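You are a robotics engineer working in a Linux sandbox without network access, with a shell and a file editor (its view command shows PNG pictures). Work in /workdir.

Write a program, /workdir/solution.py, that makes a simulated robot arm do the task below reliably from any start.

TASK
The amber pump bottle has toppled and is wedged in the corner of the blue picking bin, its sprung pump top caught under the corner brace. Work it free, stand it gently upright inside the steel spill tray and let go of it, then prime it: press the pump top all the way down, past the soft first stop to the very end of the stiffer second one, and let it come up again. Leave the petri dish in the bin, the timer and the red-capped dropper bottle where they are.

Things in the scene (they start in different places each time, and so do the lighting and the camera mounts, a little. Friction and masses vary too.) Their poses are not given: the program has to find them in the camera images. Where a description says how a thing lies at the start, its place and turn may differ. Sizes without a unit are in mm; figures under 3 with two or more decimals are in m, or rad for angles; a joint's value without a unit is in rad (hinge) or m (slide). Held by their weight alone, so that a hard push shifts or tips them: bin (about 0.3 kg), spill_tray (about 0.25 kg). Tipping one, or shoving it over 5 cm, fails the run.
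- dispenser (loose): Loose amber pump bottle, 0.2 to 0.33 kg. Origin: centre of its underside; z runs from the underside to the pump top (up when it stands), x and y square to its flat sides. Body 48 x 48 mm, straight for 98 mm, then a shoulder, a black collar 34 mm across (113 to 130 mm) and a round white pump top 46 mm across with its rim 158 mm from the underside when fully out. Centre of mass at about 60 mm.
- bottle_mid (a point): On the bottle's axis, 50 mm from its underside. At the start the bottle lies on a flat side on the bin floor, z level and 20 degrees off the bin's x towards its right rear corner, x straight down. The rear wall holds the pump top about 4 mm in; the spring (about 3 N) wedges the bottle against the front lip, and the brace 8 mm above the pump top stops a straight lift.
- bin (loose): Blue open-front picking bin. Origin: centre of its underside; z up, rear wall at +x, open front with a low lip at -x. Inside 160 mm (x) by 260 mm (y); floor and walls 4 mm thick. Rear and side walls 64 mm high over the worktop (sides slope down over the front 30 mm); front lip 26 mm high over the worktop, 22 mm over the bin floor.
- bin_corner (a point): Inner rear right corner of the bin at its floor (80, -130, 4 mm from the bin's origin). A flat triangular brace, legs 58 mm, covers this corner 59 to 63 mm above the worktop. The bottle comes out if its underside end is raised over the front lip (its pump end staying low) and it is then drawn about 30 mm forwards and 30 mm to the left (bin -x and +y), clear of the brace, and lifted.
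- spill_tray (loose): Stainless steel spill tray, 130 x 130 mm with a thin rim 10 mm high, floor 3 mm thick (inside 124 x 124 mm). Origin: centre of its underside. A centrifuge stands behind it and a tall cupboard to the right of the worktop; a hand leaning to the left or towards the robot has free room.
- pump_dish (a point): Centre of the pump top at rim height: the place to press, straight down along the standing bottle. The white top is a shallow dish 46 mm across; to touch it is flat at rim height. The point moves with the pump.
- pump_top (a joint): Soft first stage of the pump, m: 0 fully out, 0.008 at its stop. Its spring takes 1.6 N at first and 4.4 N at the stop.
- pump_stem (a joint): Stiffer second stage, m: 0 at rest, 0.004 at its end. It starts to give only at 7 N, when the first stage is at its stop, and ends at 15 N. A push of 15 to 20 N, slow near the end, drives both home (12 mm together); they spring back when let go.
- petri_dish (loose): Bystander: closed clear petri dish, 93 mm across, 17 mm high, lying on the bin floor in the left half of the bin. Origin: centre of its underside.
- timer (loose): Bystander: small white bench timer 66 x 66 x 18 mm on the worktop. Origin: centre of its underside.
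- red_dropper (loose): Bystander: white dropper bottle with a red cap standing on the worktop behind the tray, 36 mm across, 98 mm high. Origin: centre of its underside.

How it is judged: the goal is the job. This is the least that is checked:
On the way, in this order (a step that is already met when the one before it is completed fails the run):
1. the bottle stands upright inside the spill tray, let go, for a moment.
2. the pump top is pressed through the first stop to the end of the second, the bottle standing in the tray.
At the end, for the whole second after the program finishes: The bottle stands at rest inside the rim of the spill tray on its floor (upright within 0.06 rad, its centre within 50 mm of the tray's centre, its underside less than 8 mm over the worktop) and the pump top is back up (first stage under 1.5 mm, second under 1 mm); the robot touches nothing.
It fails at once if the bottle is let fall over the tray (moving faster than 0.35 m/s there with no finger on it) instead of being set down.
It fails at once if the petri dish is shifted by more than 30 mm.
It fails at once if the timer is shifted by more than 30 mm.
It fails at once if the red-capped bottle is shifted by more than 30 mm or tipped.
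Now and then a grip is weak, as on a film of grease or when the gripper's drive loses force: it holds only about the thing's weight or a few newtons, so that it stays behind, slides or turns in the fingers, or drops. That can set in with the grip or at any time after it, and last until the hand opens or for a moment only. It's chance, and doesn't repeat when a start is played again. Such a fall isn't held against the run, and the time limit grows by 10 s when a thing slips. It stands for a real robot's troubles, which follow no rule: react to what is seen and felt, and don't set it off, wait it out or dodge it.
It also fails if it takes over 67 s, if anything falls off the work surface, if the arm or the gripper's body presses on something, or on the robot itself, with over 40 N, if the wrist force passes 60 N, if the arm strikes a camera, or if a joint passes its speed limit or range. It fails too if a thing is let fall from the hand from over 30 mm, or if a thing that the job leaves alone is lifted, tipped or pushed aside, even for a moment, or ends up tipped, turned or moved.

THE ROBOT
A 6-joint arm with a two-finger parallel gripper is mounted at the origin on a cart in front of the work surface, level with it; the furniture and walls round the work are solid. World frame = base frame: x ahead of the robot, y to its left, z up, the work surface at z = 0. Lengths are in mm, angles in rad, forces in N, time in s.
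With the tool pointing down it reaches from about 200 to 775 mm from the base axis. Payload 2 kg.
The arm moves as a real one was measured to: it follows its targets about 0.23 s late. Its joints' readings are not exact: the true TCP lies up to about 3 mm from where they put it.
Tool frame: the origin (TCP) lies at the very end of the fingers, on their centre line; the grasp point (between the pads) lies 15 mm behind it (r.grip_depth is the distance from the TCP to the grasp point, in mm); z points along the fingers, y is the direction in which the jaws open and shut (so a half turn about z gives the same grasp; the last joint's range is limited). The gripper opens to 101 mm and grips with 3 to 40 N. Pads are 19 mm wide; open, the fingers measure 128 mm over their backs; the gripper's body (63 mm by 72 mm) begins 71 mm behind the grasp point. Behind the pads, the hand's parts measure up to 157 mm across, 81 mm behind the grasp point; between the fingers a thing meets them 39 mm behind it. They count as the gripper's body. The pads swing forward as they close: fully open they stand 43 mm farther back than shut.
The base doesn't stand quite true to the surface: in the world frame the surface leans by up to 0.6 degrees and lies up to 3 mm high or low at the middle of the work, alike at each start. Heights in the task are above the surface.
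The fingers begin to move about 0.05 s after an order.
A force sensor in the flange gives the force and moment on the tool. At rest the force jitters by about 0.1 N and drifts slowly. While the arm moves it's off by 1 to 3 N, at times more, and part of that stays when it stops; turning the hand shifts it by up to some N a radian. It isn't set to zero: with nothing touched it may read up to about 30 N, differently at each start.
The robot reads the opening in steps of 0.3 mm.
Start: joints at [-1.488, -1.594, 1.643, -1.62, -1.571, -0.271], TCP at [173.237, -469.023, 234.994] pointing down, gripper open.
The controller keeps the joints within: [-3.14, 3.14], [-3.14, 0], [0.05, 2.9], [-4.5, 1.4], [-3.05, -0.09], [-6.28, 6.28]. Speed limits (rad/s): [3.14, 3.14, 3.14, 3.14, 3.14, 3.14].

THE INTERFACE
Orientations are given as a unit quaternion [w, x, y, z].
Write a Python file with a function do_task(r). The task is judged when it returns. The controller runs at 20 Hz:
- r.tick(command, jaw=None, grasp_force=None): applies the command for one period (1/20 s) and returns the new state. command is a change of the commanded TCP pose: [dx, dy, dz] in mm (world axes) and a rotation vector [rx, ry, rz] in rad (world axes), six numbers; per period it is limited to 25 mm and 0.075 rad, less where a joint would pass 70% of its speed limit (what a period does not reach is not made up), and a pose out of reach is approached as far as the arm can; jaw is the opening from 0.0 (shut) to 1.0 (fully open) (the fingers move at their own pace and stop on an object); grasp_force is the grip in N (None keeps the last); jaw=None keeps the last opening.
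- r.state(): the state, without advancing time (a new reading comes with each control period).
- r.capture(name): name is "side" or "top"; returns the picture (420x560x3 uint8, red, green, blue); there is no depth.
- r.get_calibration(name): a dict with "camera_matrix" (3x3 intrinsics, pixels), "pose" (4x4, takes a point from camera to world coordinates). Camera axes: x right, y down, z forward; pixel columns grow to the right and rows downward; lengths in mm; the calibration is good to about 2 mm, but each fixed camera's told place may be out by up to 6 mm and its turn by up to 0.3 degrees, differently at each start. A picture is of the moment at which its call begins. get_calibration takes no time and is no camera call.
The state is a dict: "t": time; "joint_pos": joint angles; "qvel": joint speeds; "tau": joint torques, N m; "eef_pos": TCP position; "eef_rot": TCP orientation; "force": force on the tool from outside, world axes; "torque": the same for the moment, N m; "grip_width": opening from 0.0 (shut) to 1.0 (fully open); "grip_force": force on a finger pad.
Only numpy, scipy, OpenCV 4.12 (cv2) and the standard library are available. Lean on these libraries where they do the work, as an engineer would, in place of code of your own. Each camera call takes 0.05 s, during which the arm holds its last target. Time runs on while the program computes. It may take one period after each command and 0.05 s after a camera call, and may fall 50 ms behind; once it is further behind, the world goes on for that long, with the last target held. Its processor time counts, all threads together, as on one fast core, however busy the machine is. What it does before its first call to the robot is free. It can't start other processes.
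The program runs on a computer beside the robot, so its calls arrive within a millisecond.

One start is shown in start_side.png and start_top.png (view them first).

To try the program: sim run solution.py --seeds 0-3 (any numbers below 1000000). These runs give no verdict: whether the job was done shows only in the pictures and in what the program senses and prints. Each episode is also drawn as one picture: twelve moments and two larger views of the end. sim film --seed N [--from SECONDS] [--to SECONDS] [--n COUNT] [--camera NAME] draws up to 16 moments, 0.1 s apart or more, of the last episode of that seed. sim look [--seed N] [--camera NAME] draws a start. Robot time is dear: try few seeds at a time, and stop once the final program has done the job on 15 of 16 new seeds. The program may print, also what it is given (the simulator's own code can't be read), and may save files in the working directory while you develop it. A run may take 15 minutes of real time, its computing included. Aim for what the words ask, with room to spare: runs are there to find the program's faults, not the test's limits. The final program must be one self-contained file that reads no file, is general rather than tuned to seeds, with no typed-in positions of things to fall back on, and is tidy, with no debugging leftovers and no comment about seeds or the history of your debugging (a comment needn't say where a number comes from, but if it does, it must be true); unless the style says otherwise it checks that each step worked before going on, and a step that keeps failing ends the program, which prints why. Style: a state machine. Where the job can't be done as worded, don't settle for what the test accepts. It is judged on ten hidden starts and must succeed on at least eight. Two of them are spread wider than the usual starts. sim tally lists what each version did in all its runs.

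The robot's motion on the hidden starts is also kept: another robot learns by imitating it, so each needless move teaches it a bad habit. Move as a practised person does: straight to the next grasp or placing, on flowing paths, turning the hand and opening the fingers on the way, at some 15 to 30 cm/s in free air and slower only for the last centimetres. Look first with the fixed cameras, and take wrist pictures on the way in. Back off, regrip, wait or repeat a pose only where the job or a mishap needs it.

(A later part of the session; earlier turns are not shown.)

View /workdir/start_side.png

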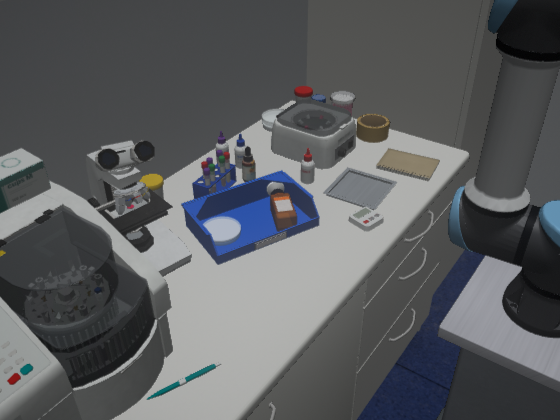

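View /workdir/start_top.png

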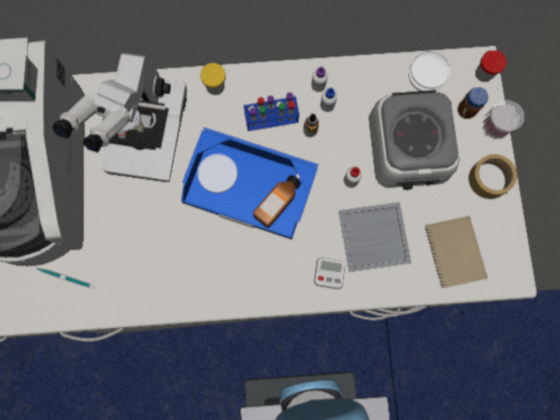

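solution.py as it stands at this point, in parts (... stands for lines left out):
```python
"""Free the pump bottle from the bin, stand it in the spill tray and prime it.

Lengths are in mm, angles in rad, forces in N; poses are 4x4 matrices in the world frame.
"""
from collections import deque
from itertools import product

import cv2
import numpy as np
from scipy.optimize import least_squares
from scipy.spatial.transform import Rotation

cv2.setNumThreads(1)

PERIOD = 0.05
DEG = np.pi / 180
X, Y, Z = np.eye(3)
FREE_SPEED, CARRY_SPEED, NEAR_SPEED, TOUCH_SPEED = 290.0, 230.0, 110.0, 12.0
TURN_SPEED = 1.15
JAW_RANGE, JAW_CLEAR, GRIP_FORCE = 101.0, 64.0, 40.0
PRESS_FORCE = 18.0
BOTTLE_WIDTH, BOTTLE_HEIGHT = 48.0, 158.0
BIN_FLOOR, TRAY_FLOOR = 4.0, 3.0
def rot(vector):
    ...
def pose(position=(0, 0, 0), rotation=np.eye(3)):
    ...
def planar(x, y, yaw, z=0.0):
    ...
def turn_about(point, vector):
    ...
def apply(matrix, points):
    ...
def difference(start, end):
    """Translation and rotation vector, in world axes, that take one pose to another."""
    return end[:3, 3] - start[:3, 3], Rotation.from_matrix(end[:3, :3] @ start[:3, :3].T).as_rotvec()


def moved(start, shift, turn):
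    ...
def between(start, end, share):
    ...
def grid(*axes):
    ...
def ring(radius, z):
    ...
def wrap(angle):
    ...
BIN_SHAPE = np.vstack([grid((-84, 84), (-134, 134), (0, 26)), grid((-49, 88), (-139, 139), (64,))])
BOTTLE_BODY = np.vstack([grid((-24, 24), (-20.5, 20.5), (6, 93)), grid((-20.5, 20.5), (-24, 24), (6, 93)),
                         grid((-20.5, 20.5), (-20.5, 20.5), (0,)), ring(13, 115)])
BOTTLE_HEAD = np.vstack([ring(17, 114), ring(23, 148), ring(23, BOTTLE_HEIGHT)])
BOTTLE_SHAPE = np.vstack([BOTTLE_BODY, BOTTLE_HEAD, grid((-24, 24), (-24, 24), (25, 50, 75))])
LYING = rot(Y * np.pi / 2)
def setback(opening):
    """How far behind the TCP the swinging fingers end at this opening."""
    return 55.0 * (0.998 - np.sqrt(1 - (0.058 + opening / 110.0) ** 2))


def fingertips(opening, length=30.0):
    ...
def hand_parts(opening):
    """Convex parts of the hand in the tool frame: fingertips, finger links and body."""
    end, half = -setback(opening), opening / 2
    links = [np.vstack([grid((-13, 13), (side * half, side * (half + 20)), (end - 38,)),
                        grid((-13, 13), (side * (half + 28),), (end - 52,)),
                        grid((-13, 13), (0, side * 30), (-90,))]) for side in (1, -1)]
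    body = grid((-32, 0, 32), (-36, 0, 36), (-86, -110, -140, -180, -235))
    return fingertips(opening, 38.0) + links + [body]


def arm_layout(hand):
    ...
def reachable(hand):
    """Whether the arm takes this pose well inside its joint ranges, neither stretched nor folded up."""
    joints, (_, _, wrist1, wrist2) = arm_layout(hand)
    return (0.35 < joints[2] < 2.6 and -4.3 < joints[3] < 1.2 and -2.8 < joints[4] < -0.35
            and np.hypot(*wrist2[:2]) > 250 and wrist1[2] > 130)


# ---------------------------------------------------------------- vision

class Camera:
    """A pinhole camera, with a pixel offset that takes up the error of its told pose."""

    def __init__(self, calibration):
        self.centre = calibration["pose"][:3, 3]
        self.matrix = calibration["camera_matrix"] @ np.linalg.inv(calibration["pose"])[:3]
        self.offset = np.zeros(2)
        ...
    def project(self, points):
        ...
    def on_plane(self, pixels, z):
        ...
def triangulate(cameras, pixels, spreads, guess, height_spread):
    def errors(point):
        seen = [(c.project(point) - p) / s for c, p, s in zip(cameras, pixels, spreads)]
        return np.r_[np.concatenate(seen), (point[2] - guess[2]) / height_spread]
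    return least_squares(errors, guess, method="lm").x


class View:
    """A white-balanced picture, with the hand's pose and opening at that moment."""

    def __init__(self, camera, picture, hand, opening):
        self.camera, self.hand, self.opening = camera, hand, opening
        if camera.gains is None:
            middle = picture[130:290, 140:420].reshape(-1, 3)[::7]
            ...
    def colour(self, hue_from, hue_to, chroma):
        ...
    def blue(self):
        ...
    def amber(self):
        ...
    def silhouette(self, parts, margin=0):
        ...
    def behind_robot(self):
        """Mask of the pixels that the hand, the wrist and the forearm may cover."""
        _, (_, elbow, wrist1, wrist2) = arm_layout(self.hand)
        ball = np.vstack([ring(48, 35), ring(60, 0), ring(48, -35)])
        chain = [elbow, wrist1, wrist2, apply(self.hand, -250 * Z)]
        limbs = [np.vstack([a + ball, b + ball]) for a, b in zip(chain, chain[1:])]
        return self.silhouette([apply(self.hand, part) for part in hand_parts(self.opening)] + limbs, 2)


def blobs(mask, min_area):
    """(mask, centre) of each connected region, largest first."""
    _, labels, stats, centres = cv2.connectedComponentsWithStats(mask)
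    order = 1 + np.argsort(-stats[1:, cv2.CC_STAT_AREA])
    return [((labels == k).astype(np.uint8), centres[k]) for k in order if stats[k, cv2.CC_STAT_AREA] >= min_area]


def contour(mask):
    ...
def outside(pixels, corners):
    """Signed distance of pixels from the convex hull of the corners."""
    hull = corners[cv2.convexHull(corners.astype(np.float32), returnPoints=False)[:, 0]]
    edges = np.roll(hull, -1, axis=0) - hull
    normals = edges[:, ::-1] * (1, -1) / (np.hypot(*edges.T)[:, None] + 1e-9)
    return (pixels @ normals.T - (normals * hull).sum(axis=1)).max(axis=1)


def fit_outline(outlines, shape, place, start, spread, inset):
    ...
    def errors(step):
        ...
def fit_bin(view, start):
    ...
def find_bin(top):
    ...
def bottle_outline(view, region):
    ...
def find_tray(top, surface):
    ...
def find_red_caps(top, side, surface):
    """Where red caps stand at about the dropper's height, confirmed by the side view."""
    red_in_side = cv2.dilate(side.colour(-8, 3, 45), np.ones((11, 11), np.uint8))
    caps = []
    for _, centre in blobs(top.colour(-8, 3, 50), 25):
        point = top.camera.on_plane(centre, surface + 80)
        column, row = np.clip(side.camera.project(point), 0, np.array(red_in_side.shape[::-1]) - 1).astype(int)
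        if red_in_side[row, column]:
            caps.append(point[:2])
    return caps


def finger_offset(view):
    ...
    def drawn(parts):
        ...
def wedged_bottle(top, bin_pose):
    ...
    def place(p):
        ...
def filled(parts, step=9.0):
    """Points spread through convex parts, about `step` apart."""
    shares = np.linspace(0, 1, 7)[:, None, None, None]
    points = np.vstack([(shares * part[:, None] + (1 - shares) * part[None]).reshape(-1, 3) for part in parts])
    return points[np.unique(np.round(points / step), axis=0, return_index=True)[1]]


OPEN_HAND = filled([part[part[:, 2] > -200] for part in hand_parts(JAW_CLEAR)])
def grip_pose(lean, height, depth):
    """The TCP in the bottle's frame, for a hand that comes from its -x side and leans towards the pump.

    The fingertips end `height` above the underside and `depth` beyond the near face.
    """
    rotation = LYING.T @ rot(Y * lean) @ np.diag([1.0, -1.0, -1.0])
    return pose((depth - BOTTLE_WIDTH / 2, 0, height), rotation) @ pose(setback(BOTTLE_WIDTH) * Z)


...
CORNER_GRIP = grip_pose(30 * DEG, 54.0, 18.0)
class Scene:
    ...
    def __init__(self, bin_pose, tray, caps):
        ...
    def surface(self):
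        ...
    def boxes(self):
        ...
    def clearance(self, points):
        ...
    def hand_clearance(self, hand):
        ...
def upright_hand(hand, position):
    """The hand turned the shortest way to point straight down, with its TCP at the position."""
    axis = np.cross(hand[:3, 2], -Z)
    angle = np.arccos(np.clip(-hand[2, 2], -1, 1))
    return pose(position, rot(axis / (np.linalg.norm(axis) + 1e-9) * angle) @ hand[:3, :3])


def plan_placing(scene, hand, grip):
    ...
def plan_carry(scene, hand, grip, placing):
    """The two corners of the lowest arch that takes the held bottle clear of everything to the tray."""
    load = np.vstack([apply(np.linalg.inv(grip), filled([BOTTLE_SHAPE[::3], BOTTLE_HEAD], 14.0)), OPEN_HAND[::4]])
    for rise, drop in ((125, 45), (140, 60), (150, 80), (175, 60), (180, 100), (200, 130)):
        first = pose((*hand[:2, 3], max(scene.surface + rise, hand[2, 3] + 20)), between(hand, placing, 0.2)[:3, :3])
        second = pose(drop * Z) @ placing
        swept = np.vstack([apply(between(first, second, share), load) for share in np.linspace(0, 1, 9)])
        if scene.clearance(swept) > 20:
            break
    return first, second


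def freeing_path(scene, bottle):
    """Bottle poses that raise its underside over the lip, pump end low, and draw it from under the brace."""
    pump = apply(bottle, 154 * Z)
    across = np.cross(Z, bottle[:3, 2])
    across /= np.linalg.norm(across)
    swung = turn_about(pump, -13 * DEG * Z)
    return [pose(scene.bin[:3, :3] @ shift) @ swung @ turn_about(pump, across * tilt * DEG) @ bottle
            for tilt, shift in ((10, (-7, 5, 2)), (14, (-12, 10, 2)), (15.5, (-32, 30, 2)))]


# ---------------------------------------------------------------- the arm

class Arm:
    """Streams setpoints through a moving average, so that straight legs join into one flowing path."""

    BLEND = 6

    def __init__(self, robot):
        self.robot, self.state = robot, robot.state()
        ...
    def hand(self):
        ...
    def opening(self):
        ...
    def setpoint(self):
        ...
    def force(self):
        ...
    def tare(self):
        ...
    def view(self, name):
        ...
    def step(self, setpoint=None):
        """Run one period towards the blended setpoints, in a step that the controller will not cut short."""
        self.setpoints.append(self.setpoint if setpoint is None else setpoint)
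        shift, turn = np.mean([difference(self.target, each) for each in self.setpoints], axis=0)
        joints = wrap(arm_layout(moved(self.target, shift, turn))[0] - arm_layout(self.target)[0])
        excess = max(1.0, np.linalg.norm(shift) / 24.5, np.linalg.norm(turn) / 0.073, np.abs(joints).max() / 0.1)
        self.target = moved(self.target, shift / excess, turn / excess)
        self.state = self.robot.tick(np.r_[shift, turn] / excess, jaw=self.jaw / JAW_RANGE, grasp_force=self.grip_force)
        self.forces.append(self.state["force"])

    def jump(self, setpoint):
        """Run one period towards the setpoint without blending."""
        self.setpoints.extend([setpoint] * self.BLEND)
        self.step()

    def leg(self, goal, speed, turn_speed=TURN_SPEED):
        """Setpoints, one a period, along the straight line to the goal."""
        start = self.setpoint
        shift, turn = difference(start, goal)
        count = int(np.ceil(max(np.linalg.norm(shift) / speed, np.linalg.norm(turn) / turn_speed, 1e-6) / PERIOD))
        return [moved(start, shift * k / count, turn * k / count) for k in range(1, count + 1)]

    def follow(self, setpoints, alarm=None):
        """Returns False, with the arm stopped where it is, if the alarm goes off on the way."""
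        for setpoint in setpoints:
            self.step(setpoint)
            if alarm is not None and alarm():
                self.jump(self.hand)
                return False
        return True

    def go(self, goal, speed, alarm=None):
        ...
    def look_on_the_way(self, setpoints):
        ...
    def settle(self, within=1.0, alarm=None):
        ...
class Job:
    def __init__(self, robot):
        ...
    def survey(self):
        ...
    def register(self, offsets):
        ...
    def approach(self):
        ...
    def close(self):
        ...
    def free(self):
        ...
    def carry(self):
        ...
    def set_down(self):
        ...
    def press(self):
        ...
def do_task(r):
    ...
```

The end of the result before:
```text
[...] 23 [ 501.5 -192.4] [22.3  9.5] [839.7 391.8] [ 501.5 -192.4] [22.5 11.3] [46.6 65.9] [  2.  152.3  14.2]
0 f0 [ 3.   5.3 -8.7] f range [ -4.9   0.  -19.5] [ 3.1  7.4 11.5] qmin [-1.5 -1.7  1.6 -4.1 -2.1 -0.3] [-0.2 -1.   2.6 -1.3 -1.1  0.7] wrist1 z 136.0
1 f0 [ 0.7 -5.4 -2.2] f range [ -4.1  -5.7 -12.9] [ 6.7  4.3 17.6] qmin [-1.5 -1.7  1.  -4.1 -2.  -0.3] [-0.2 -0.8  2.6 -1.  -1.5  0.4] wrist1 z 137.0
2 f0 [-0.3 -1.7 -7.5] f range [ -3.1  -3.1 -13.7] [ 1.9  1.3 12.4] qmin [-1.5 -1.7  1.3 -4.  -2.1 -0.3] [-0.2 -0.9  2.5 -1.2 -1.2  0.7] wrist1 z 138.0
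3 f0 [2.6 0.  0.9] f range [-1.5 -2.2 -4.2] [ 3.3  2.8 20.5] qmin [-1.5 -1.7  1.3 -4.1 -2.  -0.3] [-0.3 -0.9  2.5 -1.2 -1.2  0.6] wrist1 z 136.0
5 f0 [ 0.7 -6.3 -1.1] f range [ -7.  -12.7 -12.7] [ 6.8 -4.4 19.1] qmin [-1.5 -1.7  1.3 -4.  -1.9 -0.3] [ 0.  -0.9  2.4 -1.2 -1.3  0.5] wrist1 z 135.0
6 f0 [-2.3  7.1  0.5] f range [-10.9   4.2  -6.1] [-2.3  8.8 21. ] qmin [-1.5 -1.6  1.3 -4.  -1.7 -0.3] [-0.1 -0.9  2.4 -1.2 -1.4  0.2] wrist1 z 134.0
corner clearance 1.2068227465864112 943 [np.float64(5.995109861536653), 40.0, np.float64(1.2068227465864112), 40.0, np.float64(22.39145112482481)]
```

```bash
cd /workdir; cp solution.py v1.py; cat > solution.py <<'E'
"""Free the pump bottle from the bin, stand it in the spill tray and prime it.

The job is a state machine (class Job). When all goes well it runs through
SURVEY, APPROACH, GRIP, FREE, CARRY, SET_DOWN, RELEASE, PRESS and VERIFY;
REASSESS, LET_GO and LOOK_AGAIN deal with slips, drops and bumps.

Lengths are in mm, angles in rad and forces in N. Poses are 4x4 matrices.
"""
from collections import Counter, deque
from enum import Enum, auto
from functools import cached_property
from itertools import product

import cv2
import numpy as np
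from scipy.optimize import least_squares
from scipy.spatial.transform import Rotation

cv2.setNumThreads(1)

PERIOD = 0.05
DEG = np.pi / 180
X, Y, Z = np.eye(3)

FREE_SPEED, CARRY_SPEED, NEAR_SPEED, SLOW_SPEED, TOUCH_SPEED = 290.0, 230.0, 130.0, 40.0, 12.0
TURN_SPEED, JOINT_SPEED = 1.2, 1.9
JAW_RANGE, JAW_CLEAR = 101.0, 64.0
CLOSING_FORCE, GRIP_FORCE, TOUCH_FORCE, PRESS_FORCE = 10.0, 40.0, 3.5, 17.0
MAX_FAILURES = 4

BOTTLE_WIDTH, BOTTLE_HEIGHT, PUMP_TRAVEL = 48.0, 158.0, 12.0
BIN_FLOOR, TRAY_FLOOR = 4.0, 3.0


# ---------------------------------------------------------------- geometry

def rot(vector):
    return cv2.Rodrigues(np.asarray(vector, float))[0]


def pose(position=(0, 0, 0), rotation=np.eye(3)):
    matrix = np.eye(4)
    matrix[:3, :3], matrix[:3, 3] = rotation, position
    return matrix


def planar(x, y, yaw, z=0.0):
    return pose((x, y, z), rot(Z * yaw))


def turn_about(point, vector):
    return pose(point, rot(vector)) @ pose(-np.asarray(point, float))


def apply(matrix, points):
    return np.asarray(points, float) @ matrix[:3, :3].T + matrix[:3, 3]


def difference(start, end):
    """Translation and rotation vector, in world axes, that take one pose to another."""
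    return end[:3, 3] - start[:3, 3], Rotation.from_matrix(end[:3, :3] @ start[:3, :3].T).as_rotvec()


def angle_between(start, end):
    return np.arccos(np.clip((np.sum(start[:3, :3] * end[:3, :3]) - 1) / 2, -1, 1))


def moved(start, shift, turn):
    return pose(start[:3, 3] + shift, rot(turn) @ start[:3, :3])


def between(start, end, share):
    shift, turn = difference(start, end)
    return moved(start, shift * share, turn * share)


def unit(vector):
    return vector / (np.linalg.norm(vector) + 1e-9)


def wrap(angle):
    return (angle + np.pi) % (2 * np.pi) - np.pi


def grid(*axes):
    return np.array(list(product(*axes)), float)


def ring(radius, z):
    angles = np.arange(12) * np.pi / 6
    return np.c_[radius * np.cos(angles), radius * np.sin(angles), np.full(12, z)]


def filled(parts, step):
    """Points spread through convex parts, about `step` apart."""
    shares = np.linspace(0, 1, 7)[:, None, None, None]
    points = np.vstack([(shares * part[:, None] + (1 - shares) * part[None]).reshape(-1, 3) for part in parts])
    return points[np.unique(np.round(points / step), axis=0, return_index=True)[1]]


# ---------------------------------------------------------------- shapes of the things and of the robot

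BIN_SHAPE = np.vstack([grid((-84, 84), (-134, 134), (0, 26)), grid((-49, 88), (-139, 139), (64,))])
BOTTLE_BODY = np.vstack([grid((-24, 24), (-20.5, 20.5), (6, 93)), grid((-20.5, 20.5), (-24, 24), (6, 93)),
                         grid((-20.5, 20.5), (-20.5, 20.5), (0,)), ring(13, 115)])
BOTTLE_HEAD = np.vstack([ring(17, 116), ring(23, 150), ring(23, BOTTLE_HEIGHT)])
BOTTLE_POINTS = filled([BOTTLE_BODY, BOTTLE_HEAD], 16.0)
BOTTLE_MIDDLE = 55.0 * Z


def lying(x, y, z, heading, pitch=0.0):
    """The bottle on a flat side with its middle at (x, y, z), its pump raised by the pitch."""
    return planar(x, y, heading, z) @ pose(rotation=rot(Y * (np.pi / 2 - pitch))) @ pose(-BOTTLE_MIDDLE)


def setback(opening):
    """How far behind the TCP the swinging fingers end at this opening."""
    return 55.0 * (0.998 - np.sqrt(1 - (0.058 + opening / 110.0) ** 2))


def fingertips(opening, length):
    end, half = -setback(opening), opening / 2
    return [grid((-9.5, 9.5), (side * half, side * (half + 13.5)), (end, end - length)) for side in (1, -1)]


def hand_parts(opening):
    """Convex parts of the hand in the tool frame: fingertips, finger links and body."""
    end, half = -setback(opening), opening / 2
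    links = [np.vstack([grid((-13, 13), (side * half, side * (half + 20)), (end - 38,)),
                        grid((-13, 13), (side * (half + 28),), (end - 52,)),
                        grid((-13, 13), (0, side * 30), (-90,))]) for side in (1, -1)]
    return fingertips(opening, 38.0) + links + [grid((-32, 0, 32), (-36, 0, 36), (-86, -115, -150, -190))]


OPEN_HAND = filled(hand_parts(JAW_CLEAR), 9.0)


def arm_layout(hand):
    """Joint angles of the elbow-up arm at a TCP pose, and the corners of its links from elbow to wrist."""
    axis = hand[:3, 2]
    wrist2 = hand[:3, 3] - 333.0 * axis
    base = np.arctan2(wrist2[1], wrist2[0]) - np.arcsin(133.3 / max(np.hypot(*wrist2[:2]), 134.0))
    out, left = np.array([np.cos(base), np.sin(base), 0]), np.array([-np.sin(base), np.cos(base), 0])
    link = unit(np.cross(axis, left))
    shoulder, wrist1 = 162.5 * Z, wrist2 - 99.7 * link - 133.3 * left
    ahead, up = wrist1 @ out, wrist1[2] - shoulder[2]
    bend = np.arccos(np.clip((ahead ** 2 + up ** 2 - 425.0 ** 2 - 392.2 ** 2) / (2 * 425.0 * 392.2), -1, 1))
    lift = -np.arctan2(up, ahead) - np.arctan2(392.2 * np.sin(bend), 425.0 + 392.2 * np.cos(bend))
    pitch = -np.arctan2(link[2], link @ out) - np.pi / 2 - lift - bend
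    roll = -np.arctan2(hand[:3, 1] @ link, hand[:3, 0] @ link)
    elbow = shoulder + 425.0 * (out * np.cos(lift) - Z * np.sin(lift))
    joints = np.array([base, lift, bend, pitch, -np.arccos(axis @ left), roll])
    return joints, [elbow, wrist1, wrist1 + 133.3 * left, wrist2]


def reachable(hand):
    """Whether the arm takes this pose well inside its joint ranges, neither stretched nor folded up."""
    joints, (_, wrist1, _, wrist2) = arm_layout(hand)
    return (0.3 < joints[2] < 2.6 and -4.3 < joints[3] < 1.2 and -2.8 < joints[4] < -0.35
            and np.hypot(*wrist2[:2]) > 250 and wrist1[2] > 120)


# ---------------------------------------------------------------- pictures

class Camera:
    """A pinhole camera, with a pixel offset that takes up the error of its told pose."""

    def __init__(self, calibration):
        self.centre = calibration["pose"][:3, 3]
        self.matrix = calibration["camera_matrix"] @ np.linalg.inv(calibration["pose"])[:3]
        self.offset = np.zeros(2)
        self.gains = None       # white balance, taken from the worktop in the first picture
        self.clutter = None     # mask of the amber things other than the bottle

    def project(self, points):
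        scaled = np.asarray(points, float) @ self.matrix[:, :3].T + self.matrix[:, 3]
        return scaled[..., :2] / scaled[..., 2:] + self.offset

    def on_plane(self, pixels, z):
        pixels = np.asarray(pixels, float) - self.offset
        rays = np.concatenate([pixels, np.ones_like(pixels[..., :1])], -1) @ np.linalg.inv(self.matrix[:, :3]).T
        return self.centre + rays * (z - self.centre[2]) / rays[..., 2:]


class View:
    """A white-balanced picture, with the hand's pose and opening at that moment."""

    def __init__(self, camera, picture, hand, opening):
        self.camera, self.hand, self.opening = camera, hand, opening
        if camera.gains is None:
            middle = picture[130:290, 140:420].reshape(-1, 3)[::7]
            darkest = middle.min(axis=1)
            camera.gains = 190.0 / np.median(middle[darkest >= np.median(darkest)], axis=0)
        balanced = cv2.transform(picture, np.diag(camera.gains))
        self.hue, _, self.value = cv2.split(cv2.cvtColor(balanced, cv2.COLOR_RGB2HSV))
        self.red, green, blue = cv2.split(balanced)
        self.chroma = self.value - cv2.min(cv2.min(self.red, green), blue)

    def colour(self, hue_from, hue_to, chroma):
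        in_range = ((np.arange(256) - hue_from) % 180 <= hue_to - hue_from).astype(np.uint8)
        return cv2.LUT(self.hue, in_range) & (self.chroma > chroma)

    def silhouette(self, parts, margin=0):
        mask = np.zeros_like(self.value)
        for part in parts:
            cv2.fillConvexPoly(mask, cv2.convexHull(self.camera.project(part).round().astype(np.int32)), 1)
        return grown(mask, margin)

    @cached_property
    def amber(self):
        mask = self.colour(-2, 17, 16)
        return mask if self.camera.clutter is None else mask & ~self.camera.clutter

    @cached_property
    def robot(self):
        """Mask of the pixels that the hand, the wrist and the forearm may cover."""
        ball = np.vstack([ring(38, 30), ring(48, 0), ring(38, -30)])
        chain = arm_layout(self.hand)[1] + [apply(self.hand, -220 * Z)]
        limbs = [np.vstack([a + ball, b + ball]) for a, b in zip(chain, chain[1:])]
        return self.silhouette([apply(self.hand, part) for part in hand_parts(self.opening)] + limbs, 1)


def grown(mask, margin):
    return cv2.dilate(mask, np.ones((2 * margin + 1,) * 2, np.uint8))


def blobs(mask, min_area):
    """(mask, centre) of each connected region, largest first."""
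    _, labels, stats, centres = cv2.connectedComponentsWithStats(mask)
    order = 1 + np.argsort(-stats[1:, cv2.CC_STAT_AREA])
    return [((labels == k).astype(np.uint8), centres[k]) for k in order if stats[k, cv2.CC_STAT_AREA] >= min_area]


def contour(mask, min_length=1):
    """The pixels along the outside of a mask's regions."""
    found = cv2.findContours(mask, cv2.RETR_EXTERNAL, cv2.CHAIN_APPROX_NONE)[0]
    return np.vstack([np.zeros((0, 2))] + [each[:, 0] for each in found if len(each) >= min_length])


def outside(pixels, corners):
    """Signed distance of pixels from the convex hull of the corners."""
    hull = corners[cv2.convexHull(corners.astype(np.float32), returnPoints=False)[:, 0]]
    edges = np.roll(hull, -1, axis=0) - hull
    normals = edges[:, ::-1] * (1, -1) / (np.hypot(*edges.T)[:, None] + 1e-9)
    return (pixels @ normals.T - (normals * hull).sum(axis=1)).max(axis=1)


def fit_outline(outlines, shape, place, start, spread, inset):
    """Fit the parameters of place() so that the projected shape runs along the outlines.

    Each outline is (camera, frame in which place() is given, pixels). Colour masks end about
    `inset` pixels inside the true edge; how far exactly is fitted too.
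    """
    start, spread, count = np.asarray(start, float), np.asarray(spread, float), len(start)

    def errors(step):
        points = apply(place(*start + step[:count] * spread), shape)
        misfits = [outside(pixels, camera.project(apply(frame, points))) + inset + 0.8 * np.tanh(0.3 * extra)
                   for (camera, frame, pixels), extra in zip(outlines, step[count:])]
        return np.concatenate(misfits + [step])

    fit = least_squares(errors, np.zeros(count + len(outlines)), loss="cauchy", f_scale=0.8, ftol=3e-3, max_nfev=12)
    return start + fit.x[:count] * spread


def triangulate(cameras, pixels, spreads, guess, height_spread):
    def errors(point):
        seen = [(camera.project(point) - pixel) / spread for camera, pixel, spread in zip(cameras, pixels, spreads)]
        return np.r_[np.concatenate(seen), (point[2] - guess[2]) / height_spread]

    return least_squares(errors, guess, method="lm").x


# ---------------------------------------------------------------- finding the things

def fit_bin(view, start, surface=0.0):
    """Refine the bin's (x, y, yaw) in one view; None if its blue outline is not there."""
    def place(x, y, yaw):
        return planar(x, y, yaw, surface)

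    edge = contour(view.colour(100, 124, 30), 30)
    for reach in (12.0, 4.0, 2.0):
        near = edge[np.abs(outside(edge, view.camera.project(apply(place(*start), BIN_SHAPE)))) < reach]
        if len(near) < 100:
            return None
        start = fit_outline([(view.camera, pose(), near)], BIN_SHAPE, place, start, (30, 30, 0.2), 0.4)
    return start


def find_bin(top, surface=0.0):
    """The bin's (x, y, yaw): the blue rectangle of its size, open towards the robot. None if there is none."""
    for mask, _ in blobs(top.colour(100, 124, 60), 2000):
        # Opening the mask parts the bin from smaller blue things that touch it in the picture.
        edge = contour(cv2.morphologyEx(mask, cv2.MORPH_OPEN, np.ones((3, 3), np.uint8)), 200)
        if len(edge) == 0:
            continue
        (x, y), (depth, width), angle = cv2.minAreaRect(top.camera.on_plane(edge, 45.0)[:, :2].astype(np.float32))
        if depth > width:
            depth, width, angle = width, depth, angle + 90
        if 150 < depth < 250 and 250 < width < 330:
            return fit_bin(top, (x, y, wrap(2 * angle * DEG) / 2), surface)
    return None


def find_tray(top):
    """The tray's (x, y, yaw): a plain grey square, darker than the worktop round it. None if there is none."""
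    cell, size, half = 3.0, 300, 24     # in a plan view; with its flange the tray looks 144 mm wide
    centre = top.camera.on_plane(np.array(top.value.shape[::-1]) / 2, 0.0)
    layers = cv2.merge([top.red, np.minimum(top.chroma, 60)]).astype(np.float32)
    cells = np.array([[cell, 0, -cell * size / 2], [0, cell, -cell * size / 2], [0, 0, 0], [0, 0, 1]])
    best_score, best = 10.0, None
    for yaw in np.arange(0, 90, 5) * DEG:
        to_world = planar(*centre[:2], yaw, 10.0) @ cells
        red, chroma = cv2.split(cv2.warpPerspective(layers, top.camera.matrix @ to_world, (size, size),
                                                    flags=cv2.INTER_LINEAR | cv2.WARP_INVERSE_MAP))
        sides = []
        for axis, sign in product((0, 1), (1, -1)):
            step = np.clip(np.roll(red, -sign, axis) - np.roll(red, sign, axis), -25, 25)
            along = cv2.blur(step, (2 * half - 5, 1) if axis == 0 else (1, 2 * half - 5))
            sides.append(np.maximum(np.roll(along, -sign * half, axis), 0))
        variance = cv2.blur(red * red, (34, 34)) - cv2.blur(red, (34, 34)) ** 2
        score = ((np.sum(sides, axis=0) - np.max(sides, axis=0)) / 3
                 - np.maximum(np.sqrt(np.abs(variance)) - 6, 0) - np.maximum(cv2.blur(chroma, (34, 34)) - 28, 0))
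        _, peak, _, (column, row) = cv2.minMaxLoc(score)
        spot = (to_world @ (column, row, 1))[:2]
        if peak > best_score and np.hypot(*spot) > 250:
            best_score, best = peak, np.r_[spot, yaw]
    return best


def find_red_caps(top, side):
    """Where red caps stand at about the dropper's height, confirmed by the side view."""
    red_in_side = grown(side.colour(-8, 3, 45), 7)
    caps = []
    for _, centre in blobs(top.colour(-8, 3, 50), 25):
        point = top.camera.on_plane(centre, 80.0)
        column, row = np.clip(side.camera.project(point), 0, np.array(red_in_side.shape[::-1]) - 1).astype(int)
        if red_in_side[row, column]:
            caps.append(point[:2])
    return caps


def camera_offset(view):
    """The pixel offset with which the projected fingertips cover the black ones seen; None if unclear."""
    zoom, reach = 4, 12
    tips, links = ([view.camera.project(apply(view.hand, tip - back * Z)) for tip in fingertips(view.opening, 24.0)]
                   for back in (0, 20))
    corner = np.vstack(tips).min(axis=0) - 4
    size = ((np.vstack(tips).max(axis=0) + 4 - corner) * zoom).astype(int)

    def drawn(parts):
        mask = np.zeros(size[::-1], np.uint8)
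        for part in parts:
            cv2.fillConvexPoly(mask, cv2.convexHull(((part - corner) * zoom * 8).astype(np.int32)), 1, shift=3)
        return mask

    inner, disc = drawn(tips), cv2.getStructuringElement(cv2.MORPH_ELLIPSE, (4 * zoom + 1,) * 2)
    around = cv2.dilate(inner, disc) & ~inner & ~cv2.dilate(drawn(links), disc)
    template = (around / max(around.sum(), 1) - inner / inner.sum()).astype(np.float32)
    crop = cv2.warpAffine(view.value, np.c_[zoom * np.eye(2), -zoom * (corner - reach)],
                          tuple(size + 2 * reach * zoom), borderMode=cv2.BORDER_REPLICATE)
    light = np.clip((crop - np.percentile(crop, 2) - 10) / 70, 0, 1).astype(np.float32)
    _, peak, _, at = cv2.minMaxLoc(cv2.matchTemplate(light, template, cv2.TM_CCORR))
    return view.camera.offset + np.array(at) / zoom - reach if peak > 0.5 else None


def bottle_evidence(view, bottle, margin, bin_pose):
    """What a view shows within `margin` pixels of a bottle pose.

    Returns the amber body's outline, and the areas that the amber and the predicted body have in
    common and together, all without the places where something may hide the body.
    """
    body = view.silhouette([apply(bottle, BOTTLE_BODY)])
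    covers = [apply(bottle, BOTTLE_HEAD)]
    middle = apply(bottle, BOTTLE_MIDDLE)
    sight = apply(np.linalg.inv(bin_pose), middle + np.outer(range(0, 200, 10), unit(view.camera.centre - middle)))
    over_bin = (np.abs(sight[:, :2]) < (88, 139)).all(axis=1)
    if not over_bin[0] and (over_bin & (sight[:, 2] < 110)).any():
        covers.append(apply(bin_pose, BIN_SHAPE))
    hidden = view.robot | view.silhouette(covers, 1)
    edge = contour(view.amber & grown(body, margin), 12)
    seen = np.zeros_like(body)
    if len(edge):
        cv2.fillConvexPoly(seen, cv2.convexHull(edge.astype(np.int32)), 1)
        edge = edge[outside(edge, edge) > -1.0]
        edge = edge[hidden[tuple(edge.astype(int).T[::-1])] == 0]
    seen = grown(seen, 1)
    return edge, cv2.countNonZero(seen & body & ~hidden), cv2.countNonZero((seen | body) & ~hidden)


def fit_bottle(views, bin_pose, place, start, spread, margin, in_hand=False):
    """Fit the bottle, placed in the world or in the tool frame. Returns its pose and the overlap, 0 to 1."""
    frames = [view.hand if in_hand else pose() for view in views]

    def evidence():
        return [bottle_evidence(view, frame @ place(*start), margin, bin_pose) for view, frame in zip(views, frames)]

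    for _ in range(1 if margin <= 12 else 2):
        outlines = [(view.camera, frame, edge) for view, frame, (edge, _, _) in zip(views, frames, evidence())
                    if len(edge) >= 12]
        if not outlines:
            return place(*start), 0.0
        start = fit_outline(outlines, BOTTLE_BODY, place, start, spread, 1.0)
    _, common, together = zip(*evidence())
    return place(*start), sum(common) / max(sum(together), 1)


def find_wedged_bottle(top, bin_pose):
    """The bottle where it lies at the start: on the bin floor, 20 degrees off the bin's x. None if it is not."""
    edge = contour(top.amber & top.silhouette([apply(bin_pose, BIN_SHAPE)]), 12)
    if len(edge) < 40:
        return None
    height = BIN_FLOOR + BOTTLE_WIDTH / 2
    middle = apply(np.linalg.inv(bin_pose), top.camera.on_plane(edge.mean(axis=0), bin_pose[2, 3] + height))
    bottle, overlap = fit_bottle([top], bin_pose, lambda x, y: bin_pose @ lying(x, y, height, -20 * DEG),
                                 middle[:2], (20, 20), 15)
    return bottle if overlap > 0.6 else None


def find_loose_bottle(top, side, bin_pose):
    """The bottle wherever it has come to rest, lying, leaning or standing; None if it is not seen."""
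    surface = bin_pose[2, 3]
    found = blobs(grown(top.amber, 3), 150)
    if not found:
        return None
    edge = contour(top.amber & found[0][0]).astype(np.float32)
    pixel, (width, length), angle = cv2.minAreaRect(edge)
    along = np.array([np.cos(angle * DEG), np.sin(angle * DEG)]) @ (np.eye(2) if width > length else [[0, 1], [-1, 0]])
    middle = top.camera.on_plane(pixel, surface + 30)
    dx, dy, _ = top.camera.on_plane(pixel + along, surface + 30) - middle
    in_side = contour(side.amber & side.silhouette([np.array([top.camera.on_plane(pixel, z) for z in (0, 110)])], 35), 12)
    if len(in_side) > 40:
        pixels = [np.array(pixel), np.array(cv2.minAreaRect(in_side.astype(np.float32))[0])]
        middle = triangulate([top.camera, side.camera], pixels, (1, 2), middle, 15.0)

    def collar_darkness(bottle):
        collar = apply(bottle, ring(8, 122))
        return np.mean([np.mean(view.value[view.silhouette([collar]) > 0] < 85) for view in (top, side)])

    fits = [fit_bottle([top, side], bin_pose, lying, (*middle, np.arctan2(dy, dx) + flip, pitch * DEG),
                       (20, 20, 8, 0.3, 0.15), 25) for flip, pitch in product((0, np.pi), (0, -20, 25))]
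    fits += [fit_bottle([top, side], bin_pose, planar, (*middle[:2], yaw * DEG, surface + 2), (20, 20, 0.4, 2), 25)
             for yaw in (0, 30, 60)]
    bottle, overlap = max(fits, key=lambda fit: fit[1] + 0.15 * collar_darkness(fit[0]))
    return bottle if overlap > 0.55 else None


def find_held_bottle(views, bin_pose, grip, turn=0.0, slide=0.0, margin=12):
    """The grip as it is now (the TCP in the bottle's frame) and the overlap; flat pads let it slide and turn."""
    expected = np.linalg.inv(grip)

    def place(across, along, angle):
        return turn_about(-18 * Z, Y * angle) @ expected @ pose((across, 0, along))

    bottle, overlap = fit_bottle(views, bin_pose, place, (0, -slide, turn), (10, 10, 0.2), margin, in_hand=True)
    return np.linalg.inv(bottle), overlap


def stands_there(side, bin_pose, bottle):
    """Whether the side view shows the bottle standing at this pose."""
    found, overlap = fit_bottle([side], bin_pose, lambda x, y: pose((x, y, 0)) @ bottle, (0, 0), (10, 10), 12)
    return overlap > 0.6 and np.linalg.norm(found[:3, 3] - bottle[:3, 3]) < 13


# ---------------------------------------------------------------- planning

def grip_pose(lean, height, depth):
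    """The TCP in the bottle's frame, for a hand that comes from its -x side and leans towards the pump.

    The fingertips end `height` above the underside and `depth` beyond the near face.
    """
    rotation = rot(Y * (lean - np.pi / 2)) @ np.diag([1.0, -1.0, -1.0])
    return pose((depth - BOTTLE_WIDTH / 2, 0, height), rotation) @ pose(setback(BOTTLE_WIDTH) * Z)


# In the corner the grip is shallow, so that the knuckles stay above the bin's side wall.
CORNER_GRIP = grip_pose(30 * DEG, 54, 18)
OTHER_GRIPS = [grip_pose(35 * DEG, 60, 26), CORNER_GRIP, grip_pose(45 * DEG, 70, 22), grip_pose(30 * DEG, 72, 15),
               grip_pose(30 * DEG, 40, 15), grip_pose(0, 58, 15)]


class Scene:
    """The poses of the bin and the tray, and the places of the red-capped bottles."""

    def __init__(self, bin_pose, tray, caps):
        self.bin, self.tray, self.caps = bin_pose, tray, caps

    @property
    def surface(self):
        return self.bin[2, 3]

    def shifted(self, shift):
        return Scene(pose(shift) @ self.bin, pose(shift) @ self.tray, [cap + shift[:2] for cap in self.caps])

    def clearance(self, points):
        """Distance of the points from the bin's walls and braces and from the red-capped bottles, up to 40."""
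        boxes = [(pose((84, 0, 32)), (4, 138, 32)), (pose((-82, 0, 13)), (2, 134, 13))]
        for side in (1, -1):
            boxes += [(pose((8, 134 * side, 32)), (76, 4, 32)), (pose((-76, 132 * side, 23)), (8, 2, 23)),
                      (planar(58, 108 * side, side * np.pi / 4, 61), (10, 31, 2))]
        boxes = [(self.bin @ place, half) for place, half in boxes]
        boxes += [(pose((*cap, self.surface + 50)), (20, 20, 50)) for cap in self.caps]
        points, least = points[points[:, 2] < self.surface + 140], 40.0
        for place, half in boxes:
            beyond = np.abs((points - place[:3, 3]) @ place[:3, :3]) - half
            gaps = np.linalg.norm(np.maximum(beyond, 0), axis=1) + np.minimum(beyond.max(axis=1), 0)
            least = gaps.min(initial=least)
        return least

    def hand_clearance(self, hand):
        """The same for the open hand, which also has to keep off the worktop."""
        points = apply(hand, OPEN_HAND)
        return min(self.clearance(points), points[:, 2].min() - self.surface - 4)

    def corner_depth(self, bottle):
        """How far (along bin x and y each) the pump top must be drawn to be well clear of the right brace."""
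        local = np.linalg.inv(self.bin) @ bottle
        x, y, z = apply(local, 154 * Z)
        in_corner = x < 90 and y > -130 and z < 50 and local[0, 2] > 0.3
        return max((x - y - 117) / 2, 0.0) if in_corner else 0.0

    def stands_in_tray(self, bottle):
        return bottle[2, 2] > 0.99 and np.abs(apply(np.linalg.inv(self.tray), bottle[:3, 3])[:2]).max() < 33


def may_lean(hand):
    """A far-leaning hand has free room only to the left and towards the robot."""
    lean, heading = np.arccos(np.clip(-hand[2, 2], -1, 1)), np.arctan2(-hand[1, 2], -hand[0, 2]) % (2 * np.pi)
    return lean < 42 * DEG or (lean < 72 * DEG and 88 * DEG < heading < 200 * DEG)


def pointing_down(hand, position):
    """The hand turned the shortest way to point straight down, with its TCP at the position."""
    turn = unit(np.cross(hand[:3, 2], -Z)) * np.arccos(np.clip(-hand[2, 2], -1, 1))
    return pose(position, rot(turn) @ hand[:3, :3])


def plan_grasp(scene, bottle, hand, wrist_angle):
    """(bottle, grip) of the best grasp, with the bottle's frame turned to the face that is taken; or None."""
    grips = [CORNER_GRIP] if scene.corner_depth(bottle) > 15 else OTHER_GRIPS
    roll = arm_layout(hand)[0][5]
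    options = []
    for (rank, grip), face, flip in product(enumerate(grips), range(4), (0, np.pi)):
        turned, grip = bottle @ planar(0, 0, face * np.pi / 2), grip @ planar(0, 0, flip)
        goal = turned @ grip
        if may_lean(goal) and reachable(goal) and reachable(pose(80 * Z) @ goal):
            room = min(scene.hand_clearance(goal), scene.hand_clearance(pose(20 * Z) @ goal))
            wound = abs(wrist_angle + wrap(arm_layout(goal)[0][5] - roll))
            if room > -4:
                cost = 0.4 * rank + 0.2 * max(8 - room, 0) + 0.5 * angle_between(hand, goal) + 0.3 * wound
                options.append((cost, turned, grip))
    return min(options, key=lambda option: option[0])[1:] if options else None


def standing_places(scene):
    """(extra cost, pose) for the bottle upright at or near the middle of the tray."""
    spots = [np.zeros(2)] + list(ring(13, 0)[::2, :2])
    return [(0.02 * np.hypot(*spot), planar(*scene.tray[:2, 3] + spot, yaw * DEG, scene.surface + TRAY_FLOOR))
            for spot, yaw in product(spots, range(0, 360, 10))]


def lying_places(scene):
    """The same for laying it down for a new grip: body in the tray, pump over the rim, away from the bin."""
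    height = scene.surface + TRAY_FLOOR + BOTTLE_WIDTH / 2
    places = [lying(*scene.tray[:2, 3], height, heading * DEG) @ pose(10 * Z) for heading in range(-130, -85, 10)]
    return [(0.1 * max(15 - scene.clearance(apply(place, BOTTLE_POINTS)), 0), place) for place in places]


def plan_placing(scene, hand, grip, places):
    """The hand's pose at the place that is reached with little turning and room to spare; or None."""
    options = [(extra + angle_between(hand, place @ grip), place @ grip) for extra, place in places]
    best_cost, best = np.inf, None
    for cost, goal in sorted(options, key=lambda option: option[0]):
        if cost >= best_cost:
            break
        if may_lean(goal) and reachable(goal) and reachable(between(pose(100 * Z) @ hand, pose(100 * Z) @ goal, 0.7)):
            room = scene.hand_clearance(goal)
            cost += 0.08 * max(20 - room, 0)
            if room > 4 and cost < best_cost:
                best_cost, best = cost, goal
    return best


def plan_arch(scene, hand, grip, placing):
    """The two corners of the lowest arch that takes the held bottle clear of everything to the tray."""
    load = np.vstack([apply(np.linalg.inv(grip), BOTTLE_POINTS), OPEN_HAND[::5]])
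    for rise, drop in ((125, 45), (140, 60), (150, 80), (175, 60), (180, 100), (200, 130), (250, 150)):
        first = between(hand, placing, 0.25)
        first[:3, 3] = *hand[:2, 3], max(scene.surface + rise, hand[2, 3])
        second = pose(drop * Z) @ placing
        swept = np.vstack([apply(between(first, second, share), load) for share in np.linspace(0, 1, 9)])
        if scene.clearance(swept) > 20 and swept[:, 2].min() > scene.surface + 35:
            break
    return first, second


def plan_freeing(scene, bottle):
    """Three bottle poses that raise the underside over the lip, pump end low, and draw it from under the brace.

    The underside also swings to the left and the bottle eases forward as it rises. That lets the
    pump's spring out, which would otherwise kick the bin back as the underside clears the lip.
    """
    axis = scene.bin[:3, :3].T @ bottle[:3, 2]
    swing = np.clip(np.arctan2(axis[1], axis[0]) + 33 * DEG, 0, 15 * DEG)
    pump, across, depth = apply(bottle, 154 * Z), unit(np.cross(Z, bottle[:3, 2])), scene.corner_depth(bottle)
    ease = np.array([-7, 5, 0]) * swing / (13 * DEG)
    draw = np.array([-depth, depth, 0])
    return [pose(scene.bin[:3, :3] @ (ease + share * (draw - ease)) + 2 * Z) @ turn_about(pump, -swing * Z)
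            @ turn_about(pump, across * max(tilt * DEG + np.arcsin(axis[2]), 0)) @ bottle
            for tilt, share in ((10, 0), (14, 0.2), (15.5, 1))]


# ---------------------------------------------------------------- the arm

class Arm:
    """Streams setpoints through a moving average, so that straight legs join into one flowing path."""

    BLEND = 6

    def __init__(self, robot):
        self.robot, self.state = robot, robot.state()
        self.cameras = {name: Camera(robot.get_calibration(name)) for name in ("top", "side")}
        self.target = self.hand
        self.setpoints = deque([self.target] * self.BLEND, maxlen=self.BLEND)
        self.forces = deque([self.state["force"] @ self.target[:3, :3]] * 7, maxlen=7)    # in tool axes
        self.jaw, self.grip_force = JAW_RANGE, GRIP_FORCE

    @property
    def hand(self):
        return pose(self.state["eef_pos"], Rotation.from_quat(self.state["eef_rot"], scalar_first=True).as_matrix())

    @property
    def opening(self):
        return self.state["grip_width"] * JAW_RANGE

    @property
    def setpoint(self):
        return self.setpoints[-1]

    def resting_force(self):
        """The sensor's reading shortly before now, as a zero for the present one, in world axes."""
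        return self.hand[:3, :3] @ np.mean(list(self.forces)[:4], axis=0)

    def jolt(self):
        return np.linalg.norm(self.state["force"] - self.resting_force())

    def view(self, name):
        self.state = self.robot.state()
        return View(self.cameras[name], self.robot.capture(name), self.hand, self.opening)

    def step(self, setpoint=None):
        """Run one period towards the blended setpoints, in a step that the controller will not cut short."""
        self.setpoints.append(self.setpoint if setpoint is None else setpoint)
        shift, turn = np.mean([difference(self.target, each) for each in self.setpoints], axis=0)
        joints = wrap(arm_layout(moved(self.target, shift, turn))[0] - arm_layout(self.target)[0])
        excess = max(1.0, np.linalg.norm(shift) / 24.5, np.linalg.norm(turn) / 0.073, np.abs(joints).max() / 0.1)
        self.target = moved(self.target, shift / excess, turn / excess)
        self.state = self.robot.tick(np.r_[shift, turn] / excess, self.jaw / JAW_RANGE, self.grip_force)
        self.forces.append(self.state["force"] @ self.hand[:3, :3])

    def jump(self, setpoint):
        """Run one period towards the setpoint without blending."""
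        self.setpoints.extend([setpoint] * self.BLEND)
        self.step()

    def halt(self):
        self.jump(self.hand)

    def wait(self, periods, until=lambda: False):
        for _ in range(periods):
            if until():
                break
            self.step()

    def leg(self, goal, speed):
        """Setpoints, one a period, along the straight line to the goal."""
        start = self.setpoint
        shift, turn = difference(start, goal)
        joints = [arm_layout(moved(start, shift * share, turn * share))[0] for share in np.linspace(0, 1, 6)]
        duration = max(np.linalg.norm(shift) / speed, np.linalg.norm(turn) / TURN_SPEED,
                       5 * np.abs(wrap(np.diff(joints, axis=0))).max() / JOINT_SPEED, PERIOD)
        count = int(round(duration / PERIOD))
        return [moved(start, shift * k / count, turn * k / count) for k in range(1, count + 1)]

    def follow(self, setpoints, alarm=lambda: False):
        """Returns False, with the arm stopped where it is, if the alarm goes off on the way."""
        for setpoint in setpoints:
            self.step(setpoint)
            if alarm():
                self.halt()
                return False
        return True

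    def go(self, goal, speed, alarm=lambda: False):
        return self.follow(self.leg(goal, speed), alarm)

    def glance(self, name, path):
        """Take a picture in passing. It uses up two setpoints of the path: the second makes up for the first."""
        view = self.view(name)
        self.setpoints.append(path.pop(0) if path else self.setpoint)
        self.step(path.pop(0) if path else None)
        return view

    def settle(self, within, alarm=lambda: False):
        """Let the arm catch up with its last setpoint. Returns False if the alarm goes off."""
        for _ in range(30):
            hand = self.hand
            if np.linalg.norm(hand[:3, 3] - self.setpoint[:3, 3]) + 100 * angle_between(hand, self.setpoint) < within:
                break
            if not self.follow([self.setpoint], alarm):
                return False
        return True

    def lower_until_touch(self, expected, lowest, alarm=lambda: False):
        """Lower the TCP, slowest about the expected height. Returns whether something bore against the hand."""
        zero = self.resting_force()
        while self.setpoint[2, 3] > lowest and not alarm():
            speed = SLOW_SPEED if self.setpoint[2, 3] > expected + 5 else TOUCH_SPEED
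            self.step(pose(-speed * PERIOD * Z) @ self.setpoint)
            if self.state["force"][2] - zero[2] > TOUCH_FORCE:
                self.halt()
                return True
            zero += 0.3 * (self.resting_force() - zero)
        self.halt()
        return False


# ---------------------------------------------------------------- the job

class State(Enum):
    SURVEY = auto()
    APPROACH = auto()
    GRIP = auto()
    FREE = auto()
    CARRY = auto()
    SET_DOWN = auto()
    RELEASE = auto()
    PRESS = auto()
    VERIFY = auto()
    REASSESS = auto()
    LET_GO = auto()
    LOOK_AGAIN = auto()
    DONE = auto()
    FAILED = auto()


class Job:
    """One method for each state; each does its step, checks it and returns the next state."""

    def __init__(self, robot):
        self.arm = Arm(robot)
        self.home = self.arm.hand
        self.state = State.SURVEY
        self.failures = Counter()
        self.scene = None
        self.landmark = self.sightings = None   # a point of the bin, and its pixel in each camera
        self.registered = False                 # whether the cameras have been matched to the hand
        self.bottle = None                      # the bottle's pose when it was last at rest
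        self.grip = None                        # the TCP in the bottle's frame
        self.placing = None                     # the TCP with the bottle put down in the tray
        self.upright = False                    # whether it is to be put down upright
        self.primed = False

    def run(self):
        while self.state not in (State.DONE, State.FAILED):
            self.state = getattr(self, self.state.name.lower())()

    def failed(self, reason, remedy):
        self.failures[self.state] += 1
        print(f"{self.arm.state['t']:.1f} s, {self.state.name}: {reason}")
        if self.failures[self.state] < MAX_FAILURES:
            return remedy
        print(f"Giving up: {self.state.name} keeps failing.")
        return State.FAILED

    def register(self, offsets):
        """Move the scene to where both cameras, with their offsets if known, put the landmark."""
        cameras = list(self.arm.cameras.values())
        for camera, offset in zip(cameras, offsets):
            camera.offset = np.zeros(2) if offset is None else offset
        spreads = [2.5 if offset is None else 0.5 for offset in offsets]
        landmark = triangulate(cameras, self.sightings, spreads, self.landmark - self.scene.surface * Z, 3.0)
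        for camera, pixel in zip(cameras, self.sightings):
            camera.offset = camera.offset + pixel - camera.project(landmark)
        shift = landmark - self.landmark
        self.landmark, self.bottle, self.scene = landmark, pose(shift) @ self.bottle, self.scene.shifted(shift)

    def choose_grasp(self):
        grasp = plan_grasp(self.scene, self.bottle, self.arm.setpoint, self.arm.state["joint_pos"][5])
        if grasp is None:
            return self.failed("there is no room to grasp the bottle", self.state)
        self.bottle, self.grip = grasp
        self.primed = False
        return State.APPROACH

    def choose_placing(self, hand):
        """Plan to stand the bottle up or, if this grip doesn't allow that, to lay it down for a new one."""
        self.placing = plan_placing(self.scene, hand, self.grip, standing_places(self.scene))
        self.upright = self.placing is not None
        if not self.upright:
            self.placing = plan_placing(self.scene, hand, self.grip, lying_places(self.scene))

    def grip_lost(self):
        return abs(self.arm.opening - self.held_width) > 5

    def bumped(self):
        return self.arm.jolt() > 12

    def in_trouble(self):
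        return self.grip_lost() or self.bumped()

    def seen_to_slip(self, view):
        """Whether either end of the bottle's body is off its place in a side view."""
        grip, overlap = find_held_bottle([view], self.scene.bin, self.grip)
        expected, seen = (view.camera.project(apply(view.hand @ np.linalg.inv(each), [0 * Z, 90 * Z]))
                          for each in (self.grip, grip))
        print("slip?", overlap, np.linalg.norm(seen - expected, axis=1))
        return overlap < 0.5 or np.linalg.norm(seen - expected, axis=1).max() > 4.5

    def survey(self):
        top, side = self.arm.view("top"), self.arm.view("side")
        in_top, tray = find_bin(top), find_tray(top)
        in_side = None if in_top is None else fit_bin(side, in_top)
        if in_side is None or tray is None:
            return self.failed("the bin or the tray is not seen", State.SURVEY)
        self.bottle = find_wedged_bottle(top, planar(*in_top))
        if self.bottle is None:
            return self.failed("the bottle is not seen in the bin", State.SURVEY)
        self.scene = Scene(planar(*in_top), planar(*tray), find_red_caps(top, side))
        self.landmark = apply(self.bottle, BOTTLE_MIDDLE)
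        in_bin = apply(np.linalg.inv(self.scene.bin), self.landmark)
        self.sightings = []
        for view, bin_pose in ((top, planar(*in_top)), (side, planar(*in_side))):
            self.sightings.append(view.camera.project(apply(bin_pose, in_bin)))
            view.camera.clutter = grown(view.amber & ~view.silhouette([apply(bin_pose, BIN_SHAPE)], 3), 1)
        self.register([None, None])
        return self.choose_grasp()

    def approach(self):
        """Sweep in over the bottle, matching the cameras to the fingers on the way, and go down astride it."""
        arm = self.arm
        arm.jaw = JAW_CLEAR
        over = pose(80 * Z) @ self.bottle @ self.grip
        over[2, 3] = max(over[2, 3], apply(self.bottle, BOTTLE_HEAD)[:, 2].max() + 35)
        turned = pose(between(arm.setpoint, over, 0.75)[:3, 3], over[:3, :3])
        if not arm.go(turned, FREE_SPEED, self.bumped):
            return self.failed("the hand bumped into something", State.LOOK_AGAIN)
        path = arm.leg(over, CARRY_SPEED)
        if not self.registered:
            arm.follow(path[:-4])
            path = path[-4:]
            offsets = [camera_offset(arm.glance(name, path)) for name in arm.cameras]
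            self.registered = offsets[0] is not None
            self.register(offsets)
            print("offsets", offsets, self.scene.surface)
        grasp = self.bottle @ self.grip
        if not (arm.follow(path, self.bumped) and arm.go(pose(60 * Z) @ grasp, NEAR_SPEED, self.bumped)
                and arm.go(pose(25 * Z) @ grasp, NEAR_SPEED, self.bumped)
                and arm.go(grasp, 2 * SLOW_SPEED, lambda: arm.jolt() > 5) and arm.settle(3.0, lambda: arm.jolt() > 5)):
            return self.failed("a finger met something on the way down", State.LOOK_AGAIN)
        return State.GRIP

    def grip_(self):
        pass
E
echo
```

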